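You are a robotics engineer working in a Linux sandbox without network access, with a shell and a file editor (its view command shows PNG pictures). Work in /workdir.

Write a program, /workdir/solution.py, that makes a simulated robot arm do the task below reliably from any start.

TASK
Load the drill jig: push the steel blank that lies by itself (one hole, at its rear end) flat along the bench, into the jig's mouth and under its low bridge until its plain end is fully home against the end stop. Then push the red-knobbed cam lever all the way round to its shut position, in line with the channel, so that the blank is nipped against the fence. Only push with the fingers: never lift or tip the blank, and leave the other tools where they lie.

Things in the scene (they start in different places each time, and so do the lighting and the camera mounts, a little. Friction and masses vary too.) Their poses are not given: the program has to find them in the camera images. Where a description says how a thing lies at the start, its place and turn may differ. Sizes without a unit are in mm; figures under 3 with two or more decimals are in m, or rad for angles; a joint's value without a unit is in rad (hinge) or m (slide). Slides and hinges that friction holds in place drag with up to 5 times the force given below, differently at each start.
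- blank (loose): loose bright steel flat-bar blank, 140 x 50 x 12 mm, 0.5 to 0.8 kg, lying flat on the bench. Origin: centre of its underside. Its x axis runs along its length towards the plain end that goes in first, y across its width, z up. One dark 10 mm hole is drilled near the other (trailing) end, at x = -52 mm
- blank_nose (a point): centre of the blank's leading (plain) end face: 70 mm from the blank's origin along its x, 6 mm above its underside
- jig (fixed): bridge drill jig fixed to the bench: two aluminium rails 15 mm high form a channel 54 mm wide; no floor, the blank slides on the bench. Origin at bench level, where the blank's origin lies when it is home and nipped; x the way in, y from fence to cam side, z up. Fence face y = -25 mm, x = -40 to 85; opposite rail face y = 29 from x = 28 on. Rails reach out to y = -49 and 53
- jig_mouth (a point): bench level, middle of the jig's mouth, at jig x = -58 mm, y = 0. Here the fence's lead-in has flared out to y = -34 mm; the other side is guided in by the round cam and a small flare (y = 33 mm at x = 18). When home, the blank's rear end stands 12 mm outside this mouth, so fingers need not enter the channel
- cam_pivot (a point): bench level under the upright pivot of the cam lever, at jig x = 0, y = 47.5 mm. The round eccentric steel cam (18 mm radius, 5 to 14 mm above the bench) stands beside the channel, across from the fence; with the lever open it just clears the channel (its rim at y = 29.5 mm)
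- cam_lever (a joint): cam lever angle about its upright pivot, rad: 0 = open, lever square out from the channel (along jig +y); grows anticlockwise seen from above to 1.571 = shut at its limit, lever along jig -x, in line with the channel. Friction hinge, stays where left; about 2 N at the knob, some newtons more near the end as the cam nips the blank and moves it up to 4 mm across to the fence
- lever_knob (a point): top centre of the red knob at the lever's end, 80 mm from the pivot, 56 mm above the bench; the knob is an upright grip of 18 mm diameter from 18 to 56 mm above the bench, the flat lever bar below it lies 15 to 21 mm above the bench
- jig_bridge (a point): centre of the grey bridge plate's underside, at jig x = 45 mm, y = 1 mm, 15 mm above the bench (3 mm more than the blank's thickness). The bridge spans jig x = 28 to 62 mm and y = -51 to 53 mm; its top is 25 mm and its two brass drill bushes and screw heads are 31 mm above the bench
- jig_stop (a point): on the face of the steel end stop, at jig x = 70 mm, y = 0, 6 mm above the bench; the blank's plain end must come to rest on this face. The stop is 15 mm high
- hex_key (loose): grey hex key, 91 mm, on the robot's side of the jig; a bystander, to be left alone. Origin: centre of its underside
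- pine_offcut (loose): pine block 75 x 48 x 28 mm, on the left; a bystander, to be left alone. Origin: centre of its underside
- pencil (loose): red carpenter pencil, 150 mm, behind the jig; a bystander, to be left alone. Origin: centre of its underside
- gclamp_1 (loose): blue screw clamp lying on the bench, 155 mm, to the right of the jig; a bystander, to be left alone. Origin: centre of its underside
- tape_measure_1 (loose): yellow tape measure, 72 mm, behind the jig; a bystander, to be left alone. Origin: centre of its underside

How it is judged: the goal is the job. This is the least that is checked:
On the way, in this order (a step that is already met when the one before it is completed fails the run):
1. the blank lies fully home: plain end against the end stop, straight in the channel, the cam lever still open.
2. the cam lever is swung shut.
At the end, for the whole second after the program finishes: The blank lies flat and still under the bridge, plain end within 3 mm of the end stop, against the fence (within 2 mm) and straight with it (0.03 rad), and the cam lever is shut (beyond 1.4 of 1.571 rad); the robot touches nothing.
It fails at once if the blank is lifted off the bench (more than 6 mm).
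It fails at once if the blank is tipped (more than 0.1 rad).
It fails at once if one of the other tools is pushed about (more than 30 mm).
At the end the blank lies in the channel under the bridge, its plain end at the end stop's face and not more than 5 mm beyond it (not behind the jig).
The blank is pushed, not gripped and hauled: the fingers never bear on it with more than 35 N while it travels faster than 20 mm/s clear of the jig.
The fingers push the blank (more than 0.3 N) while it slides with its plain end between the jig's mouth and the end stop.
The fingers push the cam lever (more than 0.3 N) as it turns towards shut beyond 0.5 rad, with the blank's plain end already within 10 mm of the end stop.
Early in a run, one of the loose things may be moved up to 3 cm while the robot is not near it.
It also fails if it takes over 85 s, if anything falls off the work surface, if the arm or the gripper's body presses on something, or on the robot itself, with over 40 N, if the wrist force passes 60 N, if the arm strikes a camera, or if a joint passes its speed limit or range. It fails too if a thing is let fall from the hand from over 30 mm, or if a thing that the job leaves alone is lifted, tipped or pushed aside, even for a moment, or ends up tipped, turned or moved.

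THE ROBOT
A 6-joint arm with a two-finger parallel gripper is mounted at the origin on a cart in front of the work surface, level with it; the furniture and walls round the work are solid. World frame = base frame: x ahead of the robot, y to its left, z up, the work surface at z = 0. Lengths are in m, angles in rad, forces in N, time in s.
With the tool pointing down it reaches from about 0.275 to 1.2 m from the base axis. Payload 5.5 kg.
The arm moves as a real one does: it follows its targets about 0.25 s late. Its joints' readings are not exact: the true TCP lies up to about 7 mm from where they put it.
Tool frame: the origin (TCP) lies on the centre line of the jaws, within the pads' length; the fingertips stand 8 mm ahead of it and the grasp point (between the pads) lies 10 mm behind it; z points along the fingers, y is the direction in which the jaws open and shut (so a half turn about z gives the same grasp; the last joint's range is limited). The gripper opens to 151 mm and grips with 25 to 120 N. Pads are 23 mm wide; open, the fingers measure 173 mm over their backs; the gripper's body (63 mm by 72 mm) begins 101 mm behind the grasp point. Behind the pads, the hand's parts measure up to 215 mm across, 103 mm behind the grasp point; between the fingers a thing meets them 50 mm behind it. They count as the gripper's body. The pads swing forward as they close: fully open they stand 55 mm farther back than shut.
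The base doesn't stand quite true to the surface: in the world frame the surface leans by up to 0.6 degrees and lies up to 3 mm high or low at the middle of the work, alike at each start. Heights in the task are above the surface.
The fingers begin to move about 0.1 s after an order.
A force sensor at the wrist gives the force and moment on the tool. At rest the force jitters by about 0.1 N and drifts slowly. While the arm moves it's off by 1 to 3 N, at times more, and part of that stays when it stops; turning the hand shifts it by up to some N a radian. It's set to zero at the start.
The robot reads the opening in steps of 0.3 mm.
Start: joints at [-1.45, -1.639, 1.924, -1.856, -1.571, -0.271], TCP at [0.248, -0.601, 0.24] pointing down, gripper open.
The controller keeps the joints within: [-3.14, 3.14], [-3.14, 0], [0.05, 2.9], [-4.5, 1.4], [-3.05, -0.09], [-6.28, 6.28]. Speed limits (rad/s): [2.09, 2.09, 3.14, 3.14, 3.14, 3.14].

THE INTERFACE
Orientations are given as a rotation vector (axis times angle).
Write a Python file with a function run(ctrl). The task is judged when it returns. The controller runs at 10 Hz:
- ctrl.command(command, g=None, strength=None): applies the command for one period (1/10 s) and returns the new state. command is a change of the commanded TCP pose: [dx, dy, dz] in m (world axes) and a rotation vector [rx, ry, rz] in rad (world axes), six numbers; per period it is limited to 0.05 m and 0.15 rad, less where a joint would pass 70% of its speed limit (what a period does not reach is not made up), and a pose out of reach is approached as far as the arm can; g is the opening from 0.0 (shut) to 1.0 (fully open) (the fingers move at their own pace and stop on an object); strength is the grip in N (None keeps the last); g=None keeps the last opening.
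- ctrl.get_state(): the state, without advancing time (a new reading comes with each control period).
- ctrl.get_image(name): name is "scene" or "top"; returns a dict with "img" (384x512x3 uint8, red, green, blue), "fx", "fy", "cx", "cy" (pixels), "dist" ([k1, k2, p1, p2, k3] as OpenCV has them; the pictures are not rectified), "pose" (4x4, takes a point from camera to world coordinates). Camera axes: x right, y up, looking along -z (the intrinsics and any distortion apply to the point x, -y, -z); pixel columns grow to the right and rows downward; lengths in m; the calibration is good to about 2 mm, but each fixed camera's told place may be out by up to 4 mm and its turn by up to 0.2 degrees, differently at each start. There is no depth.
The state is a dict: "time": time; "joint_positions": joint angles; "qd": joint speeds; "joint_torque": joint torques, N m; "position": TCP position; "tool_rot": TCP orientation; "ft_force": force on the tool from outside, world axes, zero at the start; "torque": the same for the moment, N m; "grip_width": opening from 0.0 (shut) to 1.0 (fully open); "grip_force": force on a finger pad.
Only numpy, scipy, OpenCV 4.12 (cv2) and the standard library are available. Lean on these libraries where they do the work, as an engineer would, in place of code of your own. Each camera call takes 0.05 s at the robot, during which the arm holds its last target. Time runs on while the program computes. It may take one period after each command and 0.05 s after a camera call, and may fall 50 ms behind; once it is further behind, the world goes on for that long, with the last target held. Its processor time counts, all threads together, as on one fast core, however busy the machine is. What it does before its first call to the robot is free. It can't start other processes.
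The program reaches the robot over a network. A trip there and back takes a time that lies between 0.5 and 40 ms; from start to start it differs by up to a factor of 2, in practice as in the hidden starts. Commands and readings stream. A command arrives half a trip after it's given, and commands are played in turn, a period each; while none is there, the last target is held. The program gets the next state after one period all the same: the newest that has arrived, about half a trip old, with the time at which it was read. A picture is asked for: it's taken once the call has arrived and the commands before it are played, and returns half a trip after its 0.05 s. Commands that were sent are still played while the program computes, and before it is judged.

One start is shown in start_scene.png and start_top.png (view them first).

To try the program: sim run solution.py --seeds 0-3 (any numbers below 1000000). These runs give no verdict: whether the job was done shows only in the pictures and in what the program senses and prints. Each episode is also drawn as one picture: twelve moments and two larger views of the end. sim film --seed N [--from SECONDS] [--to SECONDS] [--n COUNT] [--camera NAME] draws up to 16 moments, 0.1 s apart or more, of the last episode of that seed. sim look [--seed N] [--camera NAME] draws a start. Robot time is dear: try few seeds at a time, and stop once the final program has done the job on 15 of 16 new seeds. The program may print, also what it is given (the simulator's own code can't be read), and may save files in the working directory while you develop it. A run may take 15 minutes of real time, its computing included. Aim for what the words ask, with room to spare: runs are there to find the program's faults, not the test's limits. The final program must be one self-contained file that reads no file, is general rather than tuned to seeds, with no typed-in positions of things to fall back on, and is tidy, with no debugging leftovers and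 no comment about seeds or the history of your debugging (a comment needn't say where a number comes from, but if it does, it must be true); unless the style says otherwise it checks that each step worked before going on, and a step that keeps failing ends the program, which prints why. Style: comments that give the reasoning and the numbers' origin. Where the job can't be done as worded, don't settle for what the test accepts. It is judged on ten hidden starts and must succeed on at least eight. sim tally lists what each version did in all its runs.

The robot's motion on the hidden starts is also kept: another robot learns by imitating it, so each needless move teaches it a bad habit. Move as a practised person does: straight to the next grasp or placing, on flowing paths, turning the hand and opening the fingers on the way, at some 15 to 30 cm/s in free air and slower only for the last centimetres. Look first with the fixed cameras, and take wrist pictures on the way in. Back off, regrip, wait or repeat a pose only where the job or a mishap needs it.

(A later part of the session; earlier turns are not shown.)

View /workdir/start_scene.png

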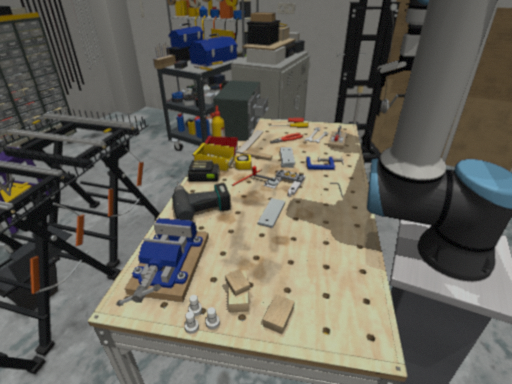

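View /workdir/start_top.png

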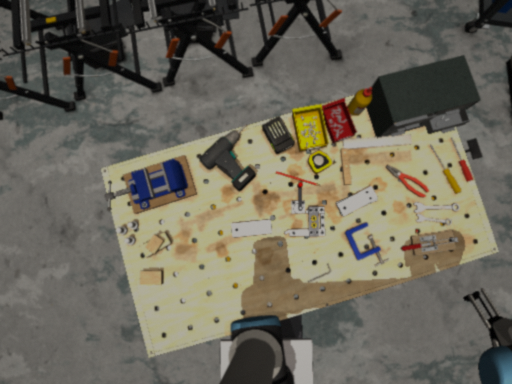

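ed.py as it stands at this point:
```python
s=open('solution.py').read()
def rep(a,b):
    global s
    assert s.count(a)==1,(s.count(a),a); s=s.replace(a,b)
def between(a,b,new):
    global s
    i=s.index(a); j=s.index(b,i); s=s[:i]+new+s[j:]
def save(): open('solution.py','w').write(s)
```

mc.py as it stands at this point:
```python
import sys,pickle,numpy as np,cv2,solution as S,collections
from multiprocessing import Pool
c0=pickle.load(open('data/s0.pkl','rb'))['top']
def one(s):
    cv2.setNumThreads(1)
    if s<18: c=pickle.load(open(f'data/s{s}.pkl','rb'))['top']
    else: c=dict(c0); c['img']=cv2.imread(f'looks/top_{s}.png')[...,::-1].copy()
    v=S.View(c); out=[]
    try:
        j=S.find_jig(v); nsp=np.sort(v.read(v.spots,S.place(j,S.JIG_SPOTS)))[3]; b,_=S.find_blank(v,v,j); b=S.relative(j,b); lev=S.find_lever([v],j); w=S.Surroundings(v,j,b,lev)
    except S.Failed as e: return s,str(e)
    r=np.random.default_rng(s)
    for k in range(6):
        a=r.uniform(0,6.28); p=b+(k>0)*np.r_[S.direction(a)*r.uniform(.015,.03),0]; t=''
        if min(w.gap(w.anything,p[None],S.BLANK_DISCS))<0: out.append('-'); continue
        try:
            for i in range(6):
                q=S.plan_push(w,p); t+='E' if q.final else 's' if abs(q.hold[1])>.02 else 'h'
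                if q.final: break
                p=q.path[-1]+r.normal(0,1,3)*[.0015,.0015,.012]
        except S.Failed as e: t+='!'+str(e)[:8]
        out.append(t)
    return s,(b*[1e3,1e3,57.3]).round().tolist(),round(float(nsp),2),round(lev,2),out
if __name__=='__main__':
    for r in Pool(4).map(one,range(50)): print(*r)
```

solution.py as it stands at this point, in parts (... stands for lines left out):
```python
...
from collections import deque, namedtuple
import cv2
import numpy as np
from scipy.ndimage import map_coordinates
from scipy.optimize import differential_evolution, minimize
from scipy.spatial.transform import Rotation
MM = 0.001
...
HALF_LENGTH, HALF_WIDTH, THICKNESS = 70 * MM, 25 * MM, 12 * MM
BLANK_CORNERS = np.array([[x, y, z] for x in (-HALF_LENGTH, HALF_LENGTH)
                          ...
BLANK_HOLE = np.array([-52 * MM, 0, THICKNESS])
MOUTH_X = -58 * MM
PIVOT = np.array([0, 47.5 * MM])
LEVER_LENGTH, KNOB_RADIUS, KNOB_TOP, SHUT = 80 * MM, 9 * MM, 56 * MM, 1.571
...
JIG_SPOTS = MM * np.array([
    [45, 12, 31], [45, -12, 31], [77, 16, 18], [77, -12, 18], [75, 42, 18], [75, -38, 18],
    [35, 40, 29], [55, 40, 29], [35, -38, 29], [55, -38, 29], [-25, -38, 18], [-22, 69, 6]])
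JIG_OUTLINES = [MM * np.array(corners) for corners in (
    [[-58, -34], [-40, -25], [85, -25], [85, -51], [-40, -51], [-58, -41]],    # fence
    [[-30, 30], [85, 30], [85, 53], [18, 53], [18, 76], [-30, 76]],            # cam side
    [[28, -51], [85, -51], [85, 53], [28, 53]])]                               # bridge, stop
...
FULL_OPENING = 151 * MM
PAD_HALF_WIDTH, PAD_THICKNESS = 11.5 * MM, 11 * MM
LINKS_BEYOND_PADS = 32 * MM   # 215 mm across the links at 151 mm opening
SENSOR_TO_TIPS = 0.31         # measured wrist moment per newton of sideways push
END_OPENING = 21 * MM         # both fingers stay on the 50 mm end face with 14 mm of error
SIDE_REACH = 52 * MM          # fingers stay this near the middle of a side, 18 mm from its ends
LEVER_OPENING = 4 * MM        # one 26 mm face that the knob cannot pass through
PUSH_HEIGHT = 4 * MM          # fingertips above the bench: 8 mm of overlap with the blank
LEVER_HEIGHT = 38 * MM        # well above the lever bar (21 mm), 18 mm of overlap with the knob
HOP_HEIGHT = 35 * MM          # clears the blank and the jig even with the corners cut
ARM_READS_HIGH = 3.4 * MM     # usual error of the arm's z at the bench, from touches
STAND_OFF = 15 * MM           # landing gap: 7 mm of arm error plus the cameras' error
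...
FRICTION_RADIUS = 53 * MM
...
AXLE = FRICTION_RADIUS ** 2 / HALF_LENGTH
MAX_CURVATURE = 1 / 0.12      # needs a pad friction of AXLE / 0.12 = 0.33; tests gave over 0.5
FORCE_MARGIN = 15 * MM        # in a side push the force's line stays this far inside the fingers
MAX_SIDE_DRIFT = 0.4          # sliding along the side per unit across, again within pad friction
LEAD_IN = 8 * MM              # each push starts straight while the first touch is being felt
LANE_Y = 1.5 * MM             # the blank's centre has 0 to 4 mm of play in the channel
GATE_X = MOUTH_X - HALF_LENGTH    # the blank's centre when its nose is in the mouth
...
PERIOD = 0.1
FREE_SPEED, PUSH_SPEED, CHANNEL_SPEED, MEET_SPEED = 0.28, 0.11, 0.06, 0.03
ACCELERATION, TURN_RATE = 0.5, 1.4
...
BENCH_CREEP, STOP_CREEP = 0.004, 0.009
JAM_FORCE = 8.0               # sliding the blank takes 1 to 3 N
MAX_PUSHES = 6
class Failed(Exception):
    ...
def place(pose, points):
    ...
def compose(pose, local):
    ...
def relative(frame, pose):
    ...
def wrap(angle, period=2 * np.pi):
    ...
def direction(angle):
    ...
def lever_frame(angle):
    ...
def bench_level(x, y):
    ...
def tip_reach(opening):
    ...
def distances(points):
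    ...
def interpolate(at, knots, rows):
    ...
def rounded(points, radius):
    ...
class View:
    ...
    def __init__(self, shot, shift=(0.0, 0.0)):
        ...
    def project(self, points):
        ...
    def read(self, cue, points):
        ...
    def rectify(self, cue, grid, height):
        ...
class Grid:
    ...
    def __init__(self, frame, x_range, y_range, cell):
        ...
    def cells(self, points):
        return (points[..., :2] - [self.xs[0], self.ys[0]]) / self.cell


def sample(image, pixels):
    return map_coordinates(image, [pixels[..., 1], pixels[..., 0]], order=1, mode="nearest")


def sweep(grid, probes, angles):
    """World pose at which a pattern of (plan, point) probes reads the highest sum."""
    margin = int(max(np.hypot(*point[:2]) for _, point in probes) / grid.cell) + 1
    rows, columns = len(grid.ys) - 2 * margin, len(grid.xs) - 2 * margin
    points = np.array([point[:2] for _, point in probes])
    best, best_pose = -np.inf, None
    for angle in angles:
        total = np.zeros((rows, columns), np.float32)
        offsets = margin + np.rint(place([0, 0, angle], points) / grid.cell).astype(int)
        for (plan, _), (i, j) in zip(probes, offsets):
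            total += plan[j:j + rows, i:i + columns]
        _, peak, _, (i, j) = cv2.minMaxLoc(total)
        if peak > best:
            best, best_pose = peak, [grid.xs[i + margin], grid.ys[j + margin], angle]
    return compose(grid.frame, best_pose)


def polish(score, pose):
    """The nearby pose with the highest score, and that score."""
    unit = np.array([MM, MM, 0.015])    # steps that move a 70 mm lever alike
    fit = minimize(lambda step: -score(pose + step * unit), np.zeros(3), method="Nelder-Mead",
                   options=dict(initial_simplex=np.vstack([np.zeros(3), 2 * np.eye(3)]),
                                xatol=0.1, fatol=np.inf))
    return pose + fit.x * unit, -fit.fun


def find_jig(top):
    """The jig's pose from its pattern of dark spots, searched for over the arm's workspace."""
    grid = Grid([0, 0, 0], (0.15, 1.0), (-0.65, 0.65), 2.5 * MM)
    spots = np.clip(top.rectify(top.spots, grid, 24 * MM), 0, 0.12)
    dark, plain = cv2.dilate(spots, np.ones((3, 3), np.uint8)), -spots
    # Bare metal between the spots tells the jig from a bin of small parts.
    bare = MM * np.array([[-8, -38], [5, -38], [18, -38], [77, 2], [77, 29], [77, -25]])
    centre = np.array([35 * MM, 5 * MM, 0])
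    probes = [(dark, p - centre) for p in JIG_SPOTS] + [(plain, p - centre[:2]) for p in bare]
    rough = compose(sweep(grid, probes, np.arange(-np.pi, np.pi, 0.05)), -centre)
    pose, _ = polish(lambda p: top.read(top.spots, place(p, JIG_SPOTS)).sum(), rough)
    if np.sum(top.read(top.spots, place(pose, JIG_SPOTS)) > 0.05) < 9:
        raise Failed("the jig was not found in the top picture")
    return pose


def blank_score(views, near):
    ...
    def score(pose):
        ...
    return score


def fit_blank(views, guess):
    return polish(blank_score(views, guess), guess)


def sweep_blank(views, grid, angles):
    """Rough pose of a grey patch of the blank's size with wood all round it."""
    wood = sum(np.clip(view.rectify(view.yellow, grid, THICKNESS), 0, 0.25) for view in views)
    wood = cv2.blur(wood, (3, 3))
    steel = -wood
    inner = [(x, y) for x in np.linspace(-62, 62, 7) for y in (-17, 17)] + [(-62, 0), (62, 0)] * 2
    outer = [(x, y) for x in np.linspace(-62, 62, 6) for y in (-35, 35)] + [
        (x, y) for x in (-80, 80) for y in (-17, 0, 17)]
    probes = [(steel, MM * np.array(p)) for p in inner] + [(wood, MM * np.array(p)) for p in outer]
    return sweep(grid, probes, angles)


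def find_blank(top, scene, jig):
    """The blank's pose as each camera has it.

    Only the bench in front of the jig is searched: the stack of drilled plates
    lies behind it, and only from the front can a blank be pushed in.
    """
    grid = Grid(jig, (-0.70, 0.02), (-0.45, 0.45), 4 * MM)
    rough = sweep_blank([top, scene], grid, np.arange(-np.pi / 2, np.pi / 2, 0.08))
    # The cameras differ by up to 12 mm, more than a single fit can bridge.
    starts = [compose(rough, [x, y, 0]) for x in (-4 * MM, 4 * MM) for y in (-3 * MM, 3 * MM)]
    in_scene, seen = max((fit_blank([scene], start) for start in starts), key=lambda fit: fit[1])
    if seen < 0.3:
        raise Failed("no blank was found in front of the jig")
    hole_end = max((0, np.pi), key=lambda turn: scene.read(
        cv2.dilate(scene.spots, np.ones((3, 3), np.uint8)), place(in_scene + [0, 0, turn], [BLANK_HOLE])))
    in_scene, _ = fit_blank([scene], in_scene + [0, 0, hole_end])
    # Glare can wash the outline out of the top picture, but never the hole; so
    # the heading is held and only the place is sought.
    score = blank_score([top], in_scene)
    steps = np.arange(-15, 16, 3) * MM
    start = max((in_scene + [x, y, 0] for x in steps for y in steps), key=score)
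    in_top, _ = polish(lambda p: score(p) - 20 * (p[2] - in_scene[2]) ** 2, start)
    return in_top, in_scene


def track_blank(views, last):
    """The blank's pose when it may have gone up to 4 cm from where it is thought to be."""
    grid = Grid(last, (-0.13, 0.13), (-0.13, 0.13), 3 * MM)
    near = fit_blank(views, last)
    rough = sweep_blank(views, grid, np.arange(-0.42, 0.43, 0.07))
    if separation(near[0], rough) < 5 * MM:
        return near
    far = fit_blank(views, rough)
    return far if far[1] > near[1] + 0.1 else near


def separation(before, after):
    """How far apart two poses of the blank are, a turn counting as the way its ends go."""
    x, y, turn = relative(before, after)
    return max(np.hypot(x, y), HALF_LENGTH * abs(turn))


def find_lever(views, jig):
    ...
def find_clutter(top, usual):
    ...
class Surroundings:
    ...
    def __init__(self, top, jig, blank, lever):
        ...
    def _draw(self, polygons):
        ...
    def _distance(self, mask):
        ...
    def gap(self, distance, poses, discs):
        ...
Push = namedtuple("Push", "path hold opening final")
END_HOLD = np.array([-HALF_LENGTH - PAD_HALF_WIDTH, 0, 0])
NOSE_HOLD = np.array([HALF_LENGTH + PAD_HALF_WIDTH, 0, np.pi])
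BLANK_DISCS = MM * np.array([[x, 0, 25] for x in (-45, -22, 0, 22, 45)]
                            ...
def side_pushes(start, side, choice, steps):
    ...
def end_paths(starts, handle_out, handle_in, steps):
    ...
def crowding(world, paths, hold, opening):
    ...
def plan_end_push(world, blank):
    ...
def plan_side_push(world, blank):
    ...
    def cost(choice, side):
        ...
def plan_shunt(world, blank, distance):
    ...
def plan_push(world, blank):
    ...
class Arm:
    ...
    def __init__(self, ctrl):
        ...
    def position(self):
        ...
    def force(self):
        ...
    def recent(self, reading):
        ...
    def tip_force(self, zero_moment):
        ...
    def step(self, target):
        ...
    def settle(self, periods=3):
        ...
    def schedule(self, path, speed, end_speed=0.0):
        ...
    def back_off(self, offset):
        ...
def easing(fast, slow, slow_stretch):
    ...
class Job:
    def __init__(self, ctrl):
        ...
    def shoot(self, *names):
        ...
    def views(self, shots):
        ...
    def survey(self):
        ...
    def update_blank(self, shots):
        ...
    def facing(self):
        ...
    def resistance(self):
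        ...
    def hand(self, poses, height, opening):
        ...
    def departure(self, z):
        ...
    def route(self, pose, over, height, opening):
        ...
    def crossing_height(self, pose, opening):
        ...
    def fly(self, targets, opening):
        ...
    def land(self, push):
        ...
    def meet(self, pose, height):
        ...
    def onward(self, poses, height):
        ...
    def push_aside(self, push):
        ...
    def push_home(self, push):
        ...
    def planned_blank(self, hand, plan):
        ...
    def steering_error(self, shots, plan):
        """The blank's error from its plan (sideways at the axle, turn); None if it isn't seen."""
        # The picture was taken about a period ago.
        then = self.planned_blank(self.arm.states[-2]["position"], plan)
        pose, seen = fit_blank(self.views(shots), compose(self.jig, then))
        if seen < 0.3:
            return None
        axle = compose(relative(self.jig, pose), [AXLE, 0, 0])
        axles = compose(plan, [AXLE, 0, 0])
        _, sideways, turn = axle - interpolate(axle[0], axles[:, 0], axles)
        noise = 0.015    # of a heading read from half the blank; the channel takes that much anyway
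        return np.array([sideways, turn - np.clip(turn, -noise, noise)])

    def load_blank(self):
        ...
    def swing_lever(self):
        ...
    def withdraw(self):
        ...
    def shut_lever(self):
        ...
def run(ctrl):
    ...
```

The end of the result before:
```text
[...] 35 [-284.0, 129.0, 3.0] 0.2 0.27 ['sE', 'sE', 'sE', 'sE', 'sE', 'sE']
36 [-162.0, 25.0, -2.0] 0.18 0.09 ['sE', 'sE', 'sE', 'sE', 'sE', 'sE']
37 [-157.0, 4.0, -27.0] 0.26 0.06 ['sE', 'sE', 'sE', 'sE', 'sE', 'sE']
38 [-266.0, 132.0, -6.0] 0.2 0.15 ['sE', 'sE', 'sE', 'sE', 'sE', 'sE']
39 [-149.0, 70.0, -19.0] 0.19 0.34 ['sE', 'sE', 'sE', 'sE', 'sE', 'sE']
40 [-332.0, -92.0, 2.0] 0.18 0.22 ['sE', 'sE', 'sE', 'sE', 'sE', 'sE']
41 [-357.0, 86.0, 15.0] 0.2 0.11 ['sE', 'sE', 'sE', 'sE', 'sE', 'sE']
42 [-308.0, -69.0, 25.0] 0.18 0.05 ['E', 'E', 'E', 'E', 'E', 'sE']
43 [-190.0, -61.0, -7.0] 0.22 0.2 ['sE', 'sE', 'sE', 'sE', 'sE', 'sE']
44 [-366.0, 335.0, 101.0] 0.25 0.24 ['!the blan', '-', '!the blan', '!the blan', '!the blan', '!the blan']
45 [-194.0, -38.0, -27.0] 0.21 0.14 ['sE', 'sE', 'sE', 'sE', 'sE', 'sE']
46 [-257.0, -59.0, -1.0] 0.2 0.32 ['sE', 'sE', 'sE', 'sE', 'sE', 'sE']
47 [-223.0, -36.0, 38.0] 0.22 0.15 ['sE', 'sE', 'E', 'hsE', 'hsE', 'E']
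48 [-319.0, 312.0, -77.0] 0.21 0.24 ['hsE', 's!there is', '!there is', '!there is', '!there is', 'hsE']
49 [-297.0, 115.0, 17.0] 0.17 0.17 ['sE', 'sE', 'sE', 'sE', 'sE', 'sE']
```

```bash
cd /workdir; python3 - <<'E'
from ed import *
between("def sweep(","def polish",'''def sweep(grid, probes, angles, count=1):
    """World poses, 2 cm apart or more, at which a pattern of (plan, point) probes reads highest."""
    margin = int(max(np.hypot(*point[:2]) for _, point in probes) / grid.cell) + 1
    rows, columns = len(grid.ys) - 2 * margin, len(grid.xs) - 2 * margin
    points = np.array([point[:2] for _, point in probes])
    best = np.full((rows, columns), -np.inf, np.float32)
    best_angle = np.zeros_like(best)
    for angle in angles:
        total = np.zeros_like(best)
        offsets = margin + np.rint(place([0, 0, angle], points) / grid.cell).astype(int)
        for (plan, _), (i, j) in zip(probes, offsets):
            total += plan[j:j + rows, i:i + columns]
        best_angle[total > best] = angle
        best = np.maximum(best, total)
    poses = []
    for _ in range(count):
        i, j = cv2.minMaxLoc(best)[3]
        poses.append(compose(grid.frame, [grid.xs[i + margin], grid.ys[j + margin], best_angle[j, i]]))
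        cv2.circle(best, (i, j), int(0.02 / grid.cell), -1e9, -1)
    return poses


''')
rep("np.arange(-np.pi, np.pi, 0.05)), -centre)","np.arange(-np.pi, np.pi, 0.05))[0], -centre)")
between("def sweep_blank","    wood = cv2.blur",'''def sweep_blank(views, grid, angles, count):
    """Rough poses of grey patches of the blank's size with wood all round them."""
    # Black things are as colourless as steel, but darker even than the deepest shadow.
    wood = 0
    for view in views:
        light = view.rectify(view.light, grid, THICKNESS)
        yellow = np.clip(view.rectify(view.yellow, grid, THICKNESS), 0, 0.25)
        wood += np.where(light < np.median(light) - 1.0, np.float32(0.12), yellow)
''')
rep("    return sweep(grid, probes, angles)\n","    return sweep(grid, probes, angles, count)\n")
between("    rough = sweep_blank([top, scene]","    if seen < 0.3:\n        raise",'''    patches = sweep_blank([top, scene], grid, np.arange(-np.pi / 2, np.pi / 2, 0.08), 5)
    # The cameras differ by up to 12 mm, more than a single fit can bridge.
    starts = [compose(patch, [x, 0, 0]) for patch in patches for x in (-4 * MM, 4 * MM)]
    in_scene, seen = max((fit_blank([scene], start) for start in starts), key=lambda fit: fit[1])
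''')
rep("    if seen < 0.3:\n        raise","    if seen < 0.45:\n        raise")
between("    near = fit_blank(views, last)","def separation",'''    pose, seen = fit_blank(views, last)
    for patch in sweep_blank(views, grid, np.arange(-0.28, 0.29, 0.07), 2):
        if separation(pose, patch) < 5 * MM:
            break
        elsewhere, better = fit_blank(views, patch)
        if better > seen + 0.1:
            return elsewhere, better
    return pose, seen


''')
save()
E
OMP_NUM_THREADS=1 python3 mc.py | grep -E '^(1|15|17|19|23|24|32|34|44|48) |!'; OMP_NUM_THREADS=1 python3 off.py $(for s in $(seq 0 17); do echo data/s$s.pkl; done) | cut -c1-75
```

```text
0 [-564.0, 147.0, -58.0] 0.21 0.17 ['s!there is', 's!there is', '!there is', 's!there is', '-', '!there is']
1 [-368.0, 257.0, -84.0] 0.22 0.2 ['s!there is', '-', '-', '-', '-', 's!there is']
2 [-531.0, 174.0, 126.0] 0.22 0.1 ['!the blan', '!the blan', '-', '!the blan', '!the blan', '!the blan']
3 [-416.0, 296.0, -75.0] 0.22 0.24 ['!there is', '!there is', '!there is', '!there is', '!there is', '!there is']
4 [-398.0, 106.0, 121.0] 0.25 0.29 ['!the blan', '!the blan', '-', '!the blan', '!the blan', '!the blan']
5 [-523.0, 231.0, 121.0] 0.16 0.03 ['!the blan', '-', '!the blan', '!the blan', '!the blan', '!the blan']
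6 [-408.0, 235.0, 115.0] 0.18 0.22 ['!the blan', '!the blan', '!the blan', '!the blan', '!the blan', '!the blan']
9 [-359.0, 220.0, 25.0] 0.2 -0.01 ['!another ', '!another ', '!another ', '!another ', '!another ', '!another ']
10 [-492.0, 159.0, -61.0] 0.12 0.13 ['hsE', '!there is', 's!there is', 'hsE', 'hsE', 'hsE']
11 [-453.0, 59.0, -58.0] 0.23 0.34 ['!there is', '!there is', '-', '!there is', '-', '!there is']
12 [-429.0, 114.0, 123.0] 0.2 0.33 ['!the blan', '!the blan', '!the blan', '!the blan', '!the blan', '!the blan']
13 [-409.0, 153.0, 121.0] 0.18 0.31 ['!the blan', '!the blan', '-', '!the blan', '!the blan', '!the blan']
14 [-391.0, 354.0, 98.0] 0.21 0.17 ['!the blan', '!the blan', '-', '!the blan', '-', '!the blan']
15 [-466.0, 186.0, 126.0] 0.11 0.15 ['!the blan', '!the blan', '!the blan', '!the blan', '-', '!the blan']
16 [-419.0, 168.0, 119.0] 0.22 0.01 ['!the blan', '!the blan', '!the blan', '!the blan', '!the blan', '!the blan']
17 [-483.0, 229.0, 117.0] 0.2 0.25 ['!the blan', '-', '!the blan', '!the blan', '!the blan', '!the blan']
18 [-511.0, 124.0, -59.0] 0.24 0.15 ['s!there is', '-', '-', 'shsE', 'shsE', 's!there is']
19 [-475.0, 97.0, -59.0] 0.2 0.08 ['!there is', '!there is', '!there is', '!there is', '!there is', '-']
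20 [-422.0, 227.0, 113.0] 0.12 0.2 ['!the blan', '!the blan', '!the blan', '!the blan', '!the blan', '!the blan']
21 [-480.0, 124.0, -59.0] 0.19 0.33 ['hsE', 'hsE', 'hsE', 'hsE', '!there is', '-']
22 [-436.0, 297.0, -75.0] 0.18 -0.0 ['s!there is', 'E', 's!there is', '-', 'E', '!there is']
23 [-435.0, 148.0, -60.0] 0.18 0.24 ['!there is', '!there is', '-', '!there is', '!there is', '!there is']
24 [-385.0, 298.0, 114.0] 0.21 0.26 ['!the blan', '-', '-', '!the blan', '!the blan', '!the blan']
25 [-363.0, 207.0, -74.0] 0.19 0.23 ['!another ', '!another ', '!another ', '-', '!another ', '!another ']
26 [-480.0, 300.0, -77.0] 0.14 0.17 ['hsE', '!there is', '-', 'E', 'hsE', '!there is']
27 [-512.0, 278.0, 120.0] 0.18 0.09 ['!the blan', '!the blan', '-', '!the blan', '!the blan', '!the blan']
28 [-584.0, 10.0, -65.0] 0.19 0.19 ['!there is', '!there is', '-', '!there is', '-', '!there is']
29 [-352.0, 152.0, -74.0] 0.17 0.16 ['s!there is', 's!there is', '!there is', '-', '!there is', '!there is']
30 [-504.0, 281.0, 111.0] 0.19 0.09 ['!the blan', '!the blan', '!the blan', '!the blan', '!the blan', '!the blan']
31 [-414.0, 262.0, -73.0] 0.18 0.23 ['s!there is', 'sss!there is', 's!there is', '-', '-', '-']
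32 [-366.0, 216.0, -65.0] 0.22 0.26 ['s!there is', 'E', '-', '!there is', '-', 'ss!there is']
33 [-435.0, 180.0, -64.0] 0.21 0.05 ['s!there is', '!there is', '!there is', '!there is', 'sss!there is', 'sss!there is']
34 [-584.0, 166.0, 127.0] 0.14 0.11 ['!another ', '!another ', '-', '!another ', '-', '!another ']
35 [-477.0, 280.0, 84.0] 0.2 0.27 ['s!there is', '-', '-', '-', '!there is', 's!there is']
36 [-418.0, 240.0, 113.0] 0.18 0.09 ['!the blan', '!the blan', '-', '-', '!the blan', '!the blan']
37 [-413.0, 304.0, -76.0] 0.26 0.06 ['s!there is', '-', 'E', 'E', '!there is', 'E']
38 [-538.0, 288.0, -83.0] 0.2 0.16 ['!there is', '!there is', '!there is', '!there is', '!there is', '!there is']
39 [-397.0, 258.0, -65.0] 0.19 0.34 ['s!there is', 's!there is', '!there is', 'E', 'E', '-']
40 [-500.0, 138.0, -57.0] 0.18 0.22 ['!there is', '!there is', '-', '!there is', '-', '!there is']
41 [-444.0, 333.0, -81.0] 0.2 0.11 ['s!there is', '!there is', '-', '-', 's!there is', 's!there is']
42 [-369.0, 275.0, -75.0] 0.18 0.05 ['hsE', 'E', '!there is', '-', '!there is', '!there is']
43 [-394.0, 124.0, 126.0] 0.22 0.19 ['!the blan', '!the blan', '-', '!the blan', '!the blan', '!the blan']
44 [-366.0, 335.0, 101.0] 0.25 0.24 ['!the blan', '-', '!the blan', '!the blan', '!the blan', '!the blan']
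45 [-384.0, 249.0, -80.0] 0.21 0.13 ['!there is', '!there is', '-', '!there is', '-', '-']
46 [-437.0, 213.0, 114.0] 0.2 0.33 ['!the blan', '!the blan', '!the blan', '-', '-', '!the blan']
47 [-374.0, 76.0, 121.0] 0.22 0.15 ['!the blan', '!the blan', '!the blan', '!the blan', '!the blan', '!the blan']
48 [-319.0, 312.0, -77.0] 0.2 0.24 ['s!there is', 'E', '-', 'E', 'E', '!there is']
49 [-399.0, 290.0, -75.0] 0.17 0.16 ['s!there is', '-', '-', 'ssE', 'hsE', '-']
data/s0.pkl [-424.4   21.2   32.2] lev 0.18 [-8.2 -1. ] 0.63s  END R=124 [0
data/s1.pkl [-180.6  -82.9   -9. ] lev 0.20 [3.7 2.1] 0.59s  o79 side->[-20
data/s2.pkl [-377.9  -26.4  -16.5] lev 0.11 [-5.9  7.8] 0.54s  END R=154 [0
data/s3.pkl [-321.5   29.5  -26.6] lev 0.26 [2.8 2.8] 0.57s  END R=159 [0. 
data/s4.pkl [-108.4  -91.6   -8.5] lev 0.29 [ 4.5 -5. ] 0.53s  o21 side->[-
data/s5.pkl [-418.4   75.2  -24.5] lev 0.03 [ 4.9 -1.2] 0.56s  END R=564 [0
data/s6.pkl [-254.9   42.5   -7.8] lev 0.23 [3.5 0.3] 0.54s  END R=121 [0. 
Traceback (most recent call last):
  File "/workdir/off.py", line 31, in <module>
    print(f,(job.blank*[1e3,1e3,57.3]).round(1),'lev %.2f'%job.lever,(job.shifts['top']*2e3).round(1),'%.2fs'%(t1-t),msg)
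             ^^^^^^^^^
AttributeError: 'Job' object has no attribute 'blank'. Did you mean: 'land'?
```

```bash
cd /workdir; python3 - <<'E'
from ed import *
between("    # Black things are as colourless","    wood = cv2.blur",'''    wood = 0
    for view in views:
        light, yellow = (view.rectify(cue, grid, THICKNESS) for cue in (view.light, view.yellow))
        # Blue things and black things lack yellow too, but are no steel.
        other = (yellow < -0.25) | (light < np.median(light) - 1.0)
        wood += np.where(other, np.float32(0.15), yellow.clip(0, 0.25))
''')
between("    patches = sweep_blank([top","    hole_end",'''    patch = sweep_blank([top, scene], grid, np.arange(-np.pi / 2, np.pi / 2, 0.08), 1)[0]
    # The cameras differ by up to 12 mm, more than a single fit can bridge.
    starts = [compose(patch, [x, y, 0]) for x in (-5 * MM, 5 * MM) for y in (-4 * MM, 4 * MM)]
    in_scene, seen = max((fit_blank([scene], start) for start in starts), key=lambda fit: fit[1])
    if seen < 0.3:
        raise Failed("no blank was found in front of the jig")
''')
save()
E
cat > mg.py <<'E'
import pickle,numpy as np,cv2,solution as S
c0=pickle.load(open('data/s0.pkl','rb'))
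np.set_printoptions(suppress=True)
for s in range(50):
    if s<18: d=pickle.load(open(f'data/s{s}.pkl','rb'))
    else: d={'top':dict(c0['top'],img=cv2.imread(f'looks/top_{s}.png')[...,::-1].copy())}
    V={n:S.View(d[n]) for n in d}; j=S.find_jig(V['top']); g=S.Grid(j,(-.7,.02),(-.45,.45),.004)
    o=[]
    for n in V:
        P=S.sweep_blank([V[n]],g,np.arange(-np.pi/2,np.pi/2,.08),3)
        o.append([((S.relative(j,p)[:2]*1e3).round().astype(int).tolist(),round(float(S.fit_blank([V[n]],p)[1]),2)) for p in P])
    print(s,*o)
E
python3 mg.py
```

```text
0 [([-424, 22], 1.1), ([-404, 34], 1.1), ([-444, 10], 0.69)] [([-428, 10], 0.86), ([-408, 22], 0.84), ([-448, -2], 0.53)]
1 [([-180, -82], 1.19), ([-200, -78], 0.75), ([-160, -86], 1.19)] [([-188, -78], 1.02), ([-168, -82], 1.02), ([-208, -74], 0.59)]
2 [([-376, -26], 1.11), ([-368, 258], 0.43), ([-396, -22], 0.64)] [([-388, -38], 0.96), ([-368, -42], 0.55), ([-408, -30], 0.57)]
3 [([-320, 30], 1.14), ([-340, 38], 0.64), ([-300, 18], 0.59)] [([-328, 30], 0.96), ([-352, 42], 0.63), ([-308, 18], 0.96)]
4 [([-108, -94], 0.93), ([-128, -90], 0.55), ([-88, -98], 0.93)] [([-112, -90], 0.9), ([-132, -86], 0.6), ([-92, -94], 0.9)]
5 [([-416, 74], 1.07), ([-440, 86], 0.61), ([-396, 66], 0.61)] [([-424, 78], 0.9), ([-400, 66], 0.54), ([-444, 86], 0.66)]
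6 [([-256, 42], 0.81), ([-276, 46], 0.81), ([-204, 270], 0.37)] [([-260, 42], 0.9), ([-280, 46], 0.59), ([-240, 38], 0.9)]
Traceback (most recent call last):
  File "/workdir/mg.py", line 7, in <module>
    V={n:S.View(d[n]) for n in d}; j=S.find_jig(V['top']); g=S.Grid(j,(-.7,.02),(-.45,.45),.004)
                                     ~~~~~~~~~~^^^^^^^^^^
  File "/workdir/solution.py", line 259, in find_jig
    raise Failed("the jig was not found in the top picture")
solution.Failed: the jig was not found in the top picture
```

```bash
cd /workdir; python3 - <<'E'
from ed import *
between("    spots = np.clip(top.rectify","    if np.sum(top.read(top.spots",'''    spots = top.rectify(top.spots, grid, 24 * MM).clip(0)
    dark = np.tanh(cv2.GaussianBlur(spots, (0, 0), 1.0) / 0.1)
    # Bare metal between the spots tells the jig from a bin of small parts.
    bare = MM * np.array([[-8, -38], [5, -38], [18, -38], [77, 2], [77, 29], [77, -25]])
    centre = np.array([35 * MM, 5 * MM, 0])    # turning about it needs the fewest angles
    probes = [(dark, p - centre) for p in JIG_SPOTS] + [(-dark, p - centre[:2]) for p in bare]
    pose, _ = max((polish(lambda p: np.tanh(top.read(top.spots, place(p, JIG_SPOTS)) / 0.3).sum(),
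                          compose(rough, -centre))
                   for rough in sweep(grid, probes, np.arange(-np.pi, np.pi, 0.05), 4)),
                  key=lambda fit: fit[1])
''')
save()
E
cat >> mg.py <<'E'
    print('    jig',_P[:4].round(1) if 0 else [round(x,1) for x in _P[:4]]); 
E
python3 - <<'E'
s=open('mg.py').read()
s=s.replace("for s in range(50):","_P=[];_p=S.polish\ndef pol(*a):\n    r=_p(*a);_P.append(float(r[1]));return r\nS.polish=pol\nfor s in range(50):\n    _P.clear()").replace("    print(s,*o)\n    print('    jig',_P[:4].round(1) if 0 else [round(x,1) for x in _P[:4]]); ","    print(s,[round(x,1) for x in _P[:4]],*o)")
open('mg.py','w').write(s)
E
python3 mg.py
```

```text
0 [8.3, 5.7, 4.9, 4.4] [([-424, 18], 1.1), ([-404, 30], 1.1), ([-444, 6], 0.69)] [([-424, 10], 0.86), ([-444, -2], 0.53), ([-404, 22], 0.86)]
1 [8.2, 6.3, 4.6, 3.7] [([-180, -82], 1.19), ([-160, -86], 1.19), ([-200, -78], 0.75)] [([-188, -82], 1.02), ([-208, -78], 0.59), ([-164, -82], 0.53)]
2 [7.9, 5.8, 4.8, 5.1] [([-376, -26], 1.11), ([-368, 258], 0.43), ([-396, -22], 0.63)] [([-388, -38], 0.96), ([-368, -42], 0.55), ([-408, -30], 0.58)]
3 [8.0, 5.9, 4.4, 6.3] [([-320, 30], 1.14), ([-340, 38], 0.64), ([-300, 18], 0.59)] [([-328, 30], 0.96), ([-352, 42], 0.63), ([-308, 18], 0.53)]
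4 [8.6, 6.7, 5.0, 4.1] [([-108, -94], 0.93), ([-128, -90], 0.55), ([-88, -98], 0.46)] [([-112, -90], 0.9), ([-132, -86], 0.6), ([-92, -94], 0.9)]
5 [6.5, 7.0, 5.1, 4.6] [([-416, 74], 1.07), ([-440, 86], 0.61), ([-396, 66], 0.61)] [([-424, 78], 0.9), ([-400, 66], 0.54), ([-444, 86], 0.66)]
6 [7.0, 5.1, 3.9, 3.6] [([-256, 42], 0.81), ([-276, 46], 0.8), ([-200, 270], 0.37)] [([-260, 42], 0.9), ([-280, 46], 0.59), ([-240, 38], 0.9)]
7 [8.4, 6.5, 5.3, 5.7] [([-220, 50], 0.98), ([-248, 354], 0.43), ([-240, 42], 0.68)] [([-228, 42], 0.84), ([-208, 50], 0.84), ([-248, 34], 0.53)]
8 [7.1, 6.3, 6.5, 5.2] [([-376, 122], 1.19), ([-396, 126], 0.83), ([-356, 118], 1.19)] [([-380, 126], 0.97), ([-100, -174], 0.43), ([-360, 122], 0.97)]
9 [7.6, 6.5, 5.6, 7.1] [([-360, 218], 1.08), ([-340, 226], 1.08), ([-380, 210], 0.65)] [([-368, 210], 0.97), ([-348, 218], 0.53), ([-388, 198], 0.66)]
10 [6.2, 6.5, 4.6, 5.1] [([-280, -82], 1.13), ([-300, -94], 0.74), ([-260, -74], 1.13)] [([-284, -86], 0.98), ([-304, -94], 0.58), ([-264, -78], 0.98)]
11 [8.1, 5.5, 4.2, 4.8] [([-312, -234], 0.98), ([-292, -226], 0.99), ([-332, -238], 0.6)] [([-316, -234], 0.96), ([-296, -226], 0.48), ([-336, -238], 0.46)]
12 [7.2, 6.5, 5.4, 5.2] [([-200, 2], 1.0), ([-292, 230], 0.44), ([-180, -6], 1.0)] [([-200, -2], 0.83), ([-180, -10], 0.83), ([-220, 6], 0.6)]
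13 [7.0, 4.9, 3.8, 4.5] [([-252, -78], 1.02), ([-232, -90], 0.59), ([-272, -66], 0.62)] [([-256, -86], 0.9), ([-276, -74], 0.64), ([-236, -94], 0.53)]
14 [7.6, 6.1, 5.2, 5.4] [([-168, 186], 1.14), ([-148, 174], 1.14), ([-188, 194], 1.14)] [([-172, 186], 0.87), ([-192, 194], 0.58), ([-152, 174], 0.87)]
15 [5.3, 4.8, 3.6, 4.4] [([-176, 50], 0.68), ([-92, -258], 0.47), ([-536, 114], 0.61)] [([-180, 46], 0.85), ([-200, 42], 0.59), ([-160, 50], 0.85)]
16 [8.3, 6.6, 5.4, 5.4] [([-192, 30], 0.86), ([-240, 234], 0.42), ([-272, 270], 0.39)] [([-208, 26], 0.89), ([-188, 34], 0.89), ([-228, 18], 0.57)]
17 [7.9, 4.9, 4.1, 4.0] [([-180, -270], 0.47), ([-220, -26], 1.15), ([-160, -266], 0.49)] [([-228, -22], 1.01), ([-248, -18], 0.57), ([-204, -22], 0.52)]
18 [8.2, 6.2, 4.2, 5.5] [([-320, -54], 1.18), ([-340, -58], 0.73), ([-300, -46], 1.18)]
19 [7.5, 6.2, 5.0, 5.5] [([-292, -66], 0.97), ([-348, 218], 0.38), ([-92, -334], 0.53)]
20 [5.6, 5.6, 4.7, 5.8] [([-164, -110], 0.93), ([-156, -130], 0.93), ([-172, -90], 0.59)]
21 [7.2, 5.8, 4.4, 4.0] [([-292, -22], 0.97), ([-272, -30], 0.97), ([-312, -18], 0.62)]
22 [7.0, 6.3, 5.2, 4.4] [([-316, 146], 1.05), ([-336, 138], 1.05), ([-296, 154], 1.05)]
23 [7.2, 5.3, 3.5, 3.9] [([-316, -14], 1.21), ([-336, -18], 1.21), ([-296, -10], 0.73)]
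24 [7.7, 6.4, 5.0, 4.8] [([-124, 134], 0.55), ([-184, 322], 0.39), ([-360, 178], 0.29)]
25 [7.1, 4.9, 3.4, 3.9] [([-188, 46], 1.08), ([-168, 34], 1.07), ([-208, 58], 0.59)]
26 [6.1, 5.1, 2.9, 4.9] [([-372, 30], 1.04), ([-392, 38], 0.66), ([-352, 18], 1.04)]
27 [7.3, 6.1, 5.0, 4.8] [([-308, 94], 1.09), ([-328, 90], 0.74), ([-284, 94], 1.09)]
28 [7.9, 6.4, 5.0, 4.4] [([-324, -206], 0.98), ([-332, -226], 0.57), ([-316, -186], 0.98)]
29 [6.9, 7.2, 4.2, 5.2] [([-284, -134], 1.14), ([-264, -126], 1.14), ([-304, -142], 0.66)]
30 [7.5, 5.9, 5.3, 4.5] [([-296, 26], 1.1), ([-316, 38], 0.63), ([-276, 14], 0.58)]
31 [7.1, 6.8, 5.2, 5.5] [([-188, 54], 1.06), ([-188, 78], 0.76), ([-184, 34], 1.05)]
32 [7.9, 6.7, 5.3, 5.1] [([-176, -18], 0.67), ([-168, 258], 0.46), ([-196, -22], 0.47)]
33 [7.9, 6.3, 4.7, 5.2] [([-304, -78], 0.92), ([-296, 290], 0.4), ([-284, -66], 0.92)]
34 [6.1, 4.5, 3.5, 4.0] [([-312, 70], 0.95), ([-200, -274], 0.44), ([-180, -258], 0.46)]
35 [7.7, 4.5, 3.6, 3.7] [([-284, 130], 1.04), ([-304, 126], 0.64), ([-332, 290], 1.05)]
36 [7.1, 5.3, 4.2, 4.2] [([-160, 26], 1.01), ([-184, 26], 0.63), ([-136, 26], 1.01)]
37 [8.9, 6.3, 5.0, 4.0] [([-156, 2], 1.07), ([-176, 14], 1.07), ([-136, -6], 1.06)]
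38 [7.6, 4.7, 3.8, 3.9] [([-264, 134], 0.94), ([-228, 130], 0.49), ([-288, 134], 0.56)]
39 [7.2, 6.2, 5.6, 4.6] [([-148, 70], 1.04), ([-128, 62], 1.03), ([-168, 78], 0.57)]
40 [7.0, 5.2, 3.9, 4.4] [([-332, -90], 1.05), ([-352, -94], 0.6), ([-308, -90], 0.56)]
41 [7.7, 4.6, 4.1, 3.5] [([-356, 86], 1.07), ([-336, 90], 1.07), ([-376, 82], 0.63)]
42 [7.4, 4.9, 3.8, 3.9] [([-308, -70], 0.9), ([-328, -78], 0.9), ([-288, -58], 0.6)]
43 [7.6, 6.4, 4.9, 5.6] [([-188, -62], 1.1), ([-208, -58], 1.09), ([-168, -66], 1.09)]
44 [8.7, 6.3, 4.2, 5.3] [([-200, 154], 1.05), ([-172, 354], 0.42), ([-220, 162], 0.54)]
45 [8.1, 6.4, 4.3, 5.0] [([-196, -38], 1.17), ([-176, -46], 1.17), ([-216, -26], 0.71)]
46 [7.3, 5.6, 5.1, 4.8] [([-256, -58], 1.09), ([-232, -58], 0.63), ([-280, -58], 0.72)]
47 [7.9, 6.1, 4.9, 4.9] [([-224, -38], 1.02), ([-236, 194], 0.43), ([-204, 166], 0.41)]
48 [7.5, 6.5, 4.7, 5.2] [([-108, 174], 1.11), ([-120, -218], 0.59), ([-92, -218], 0.63)]
49 [7.0, 5.6, 4.1, 3.1] [([-296, 114], 0.96), ([-276, 122], 0.96), ([-316, 110], 0.55)]
```

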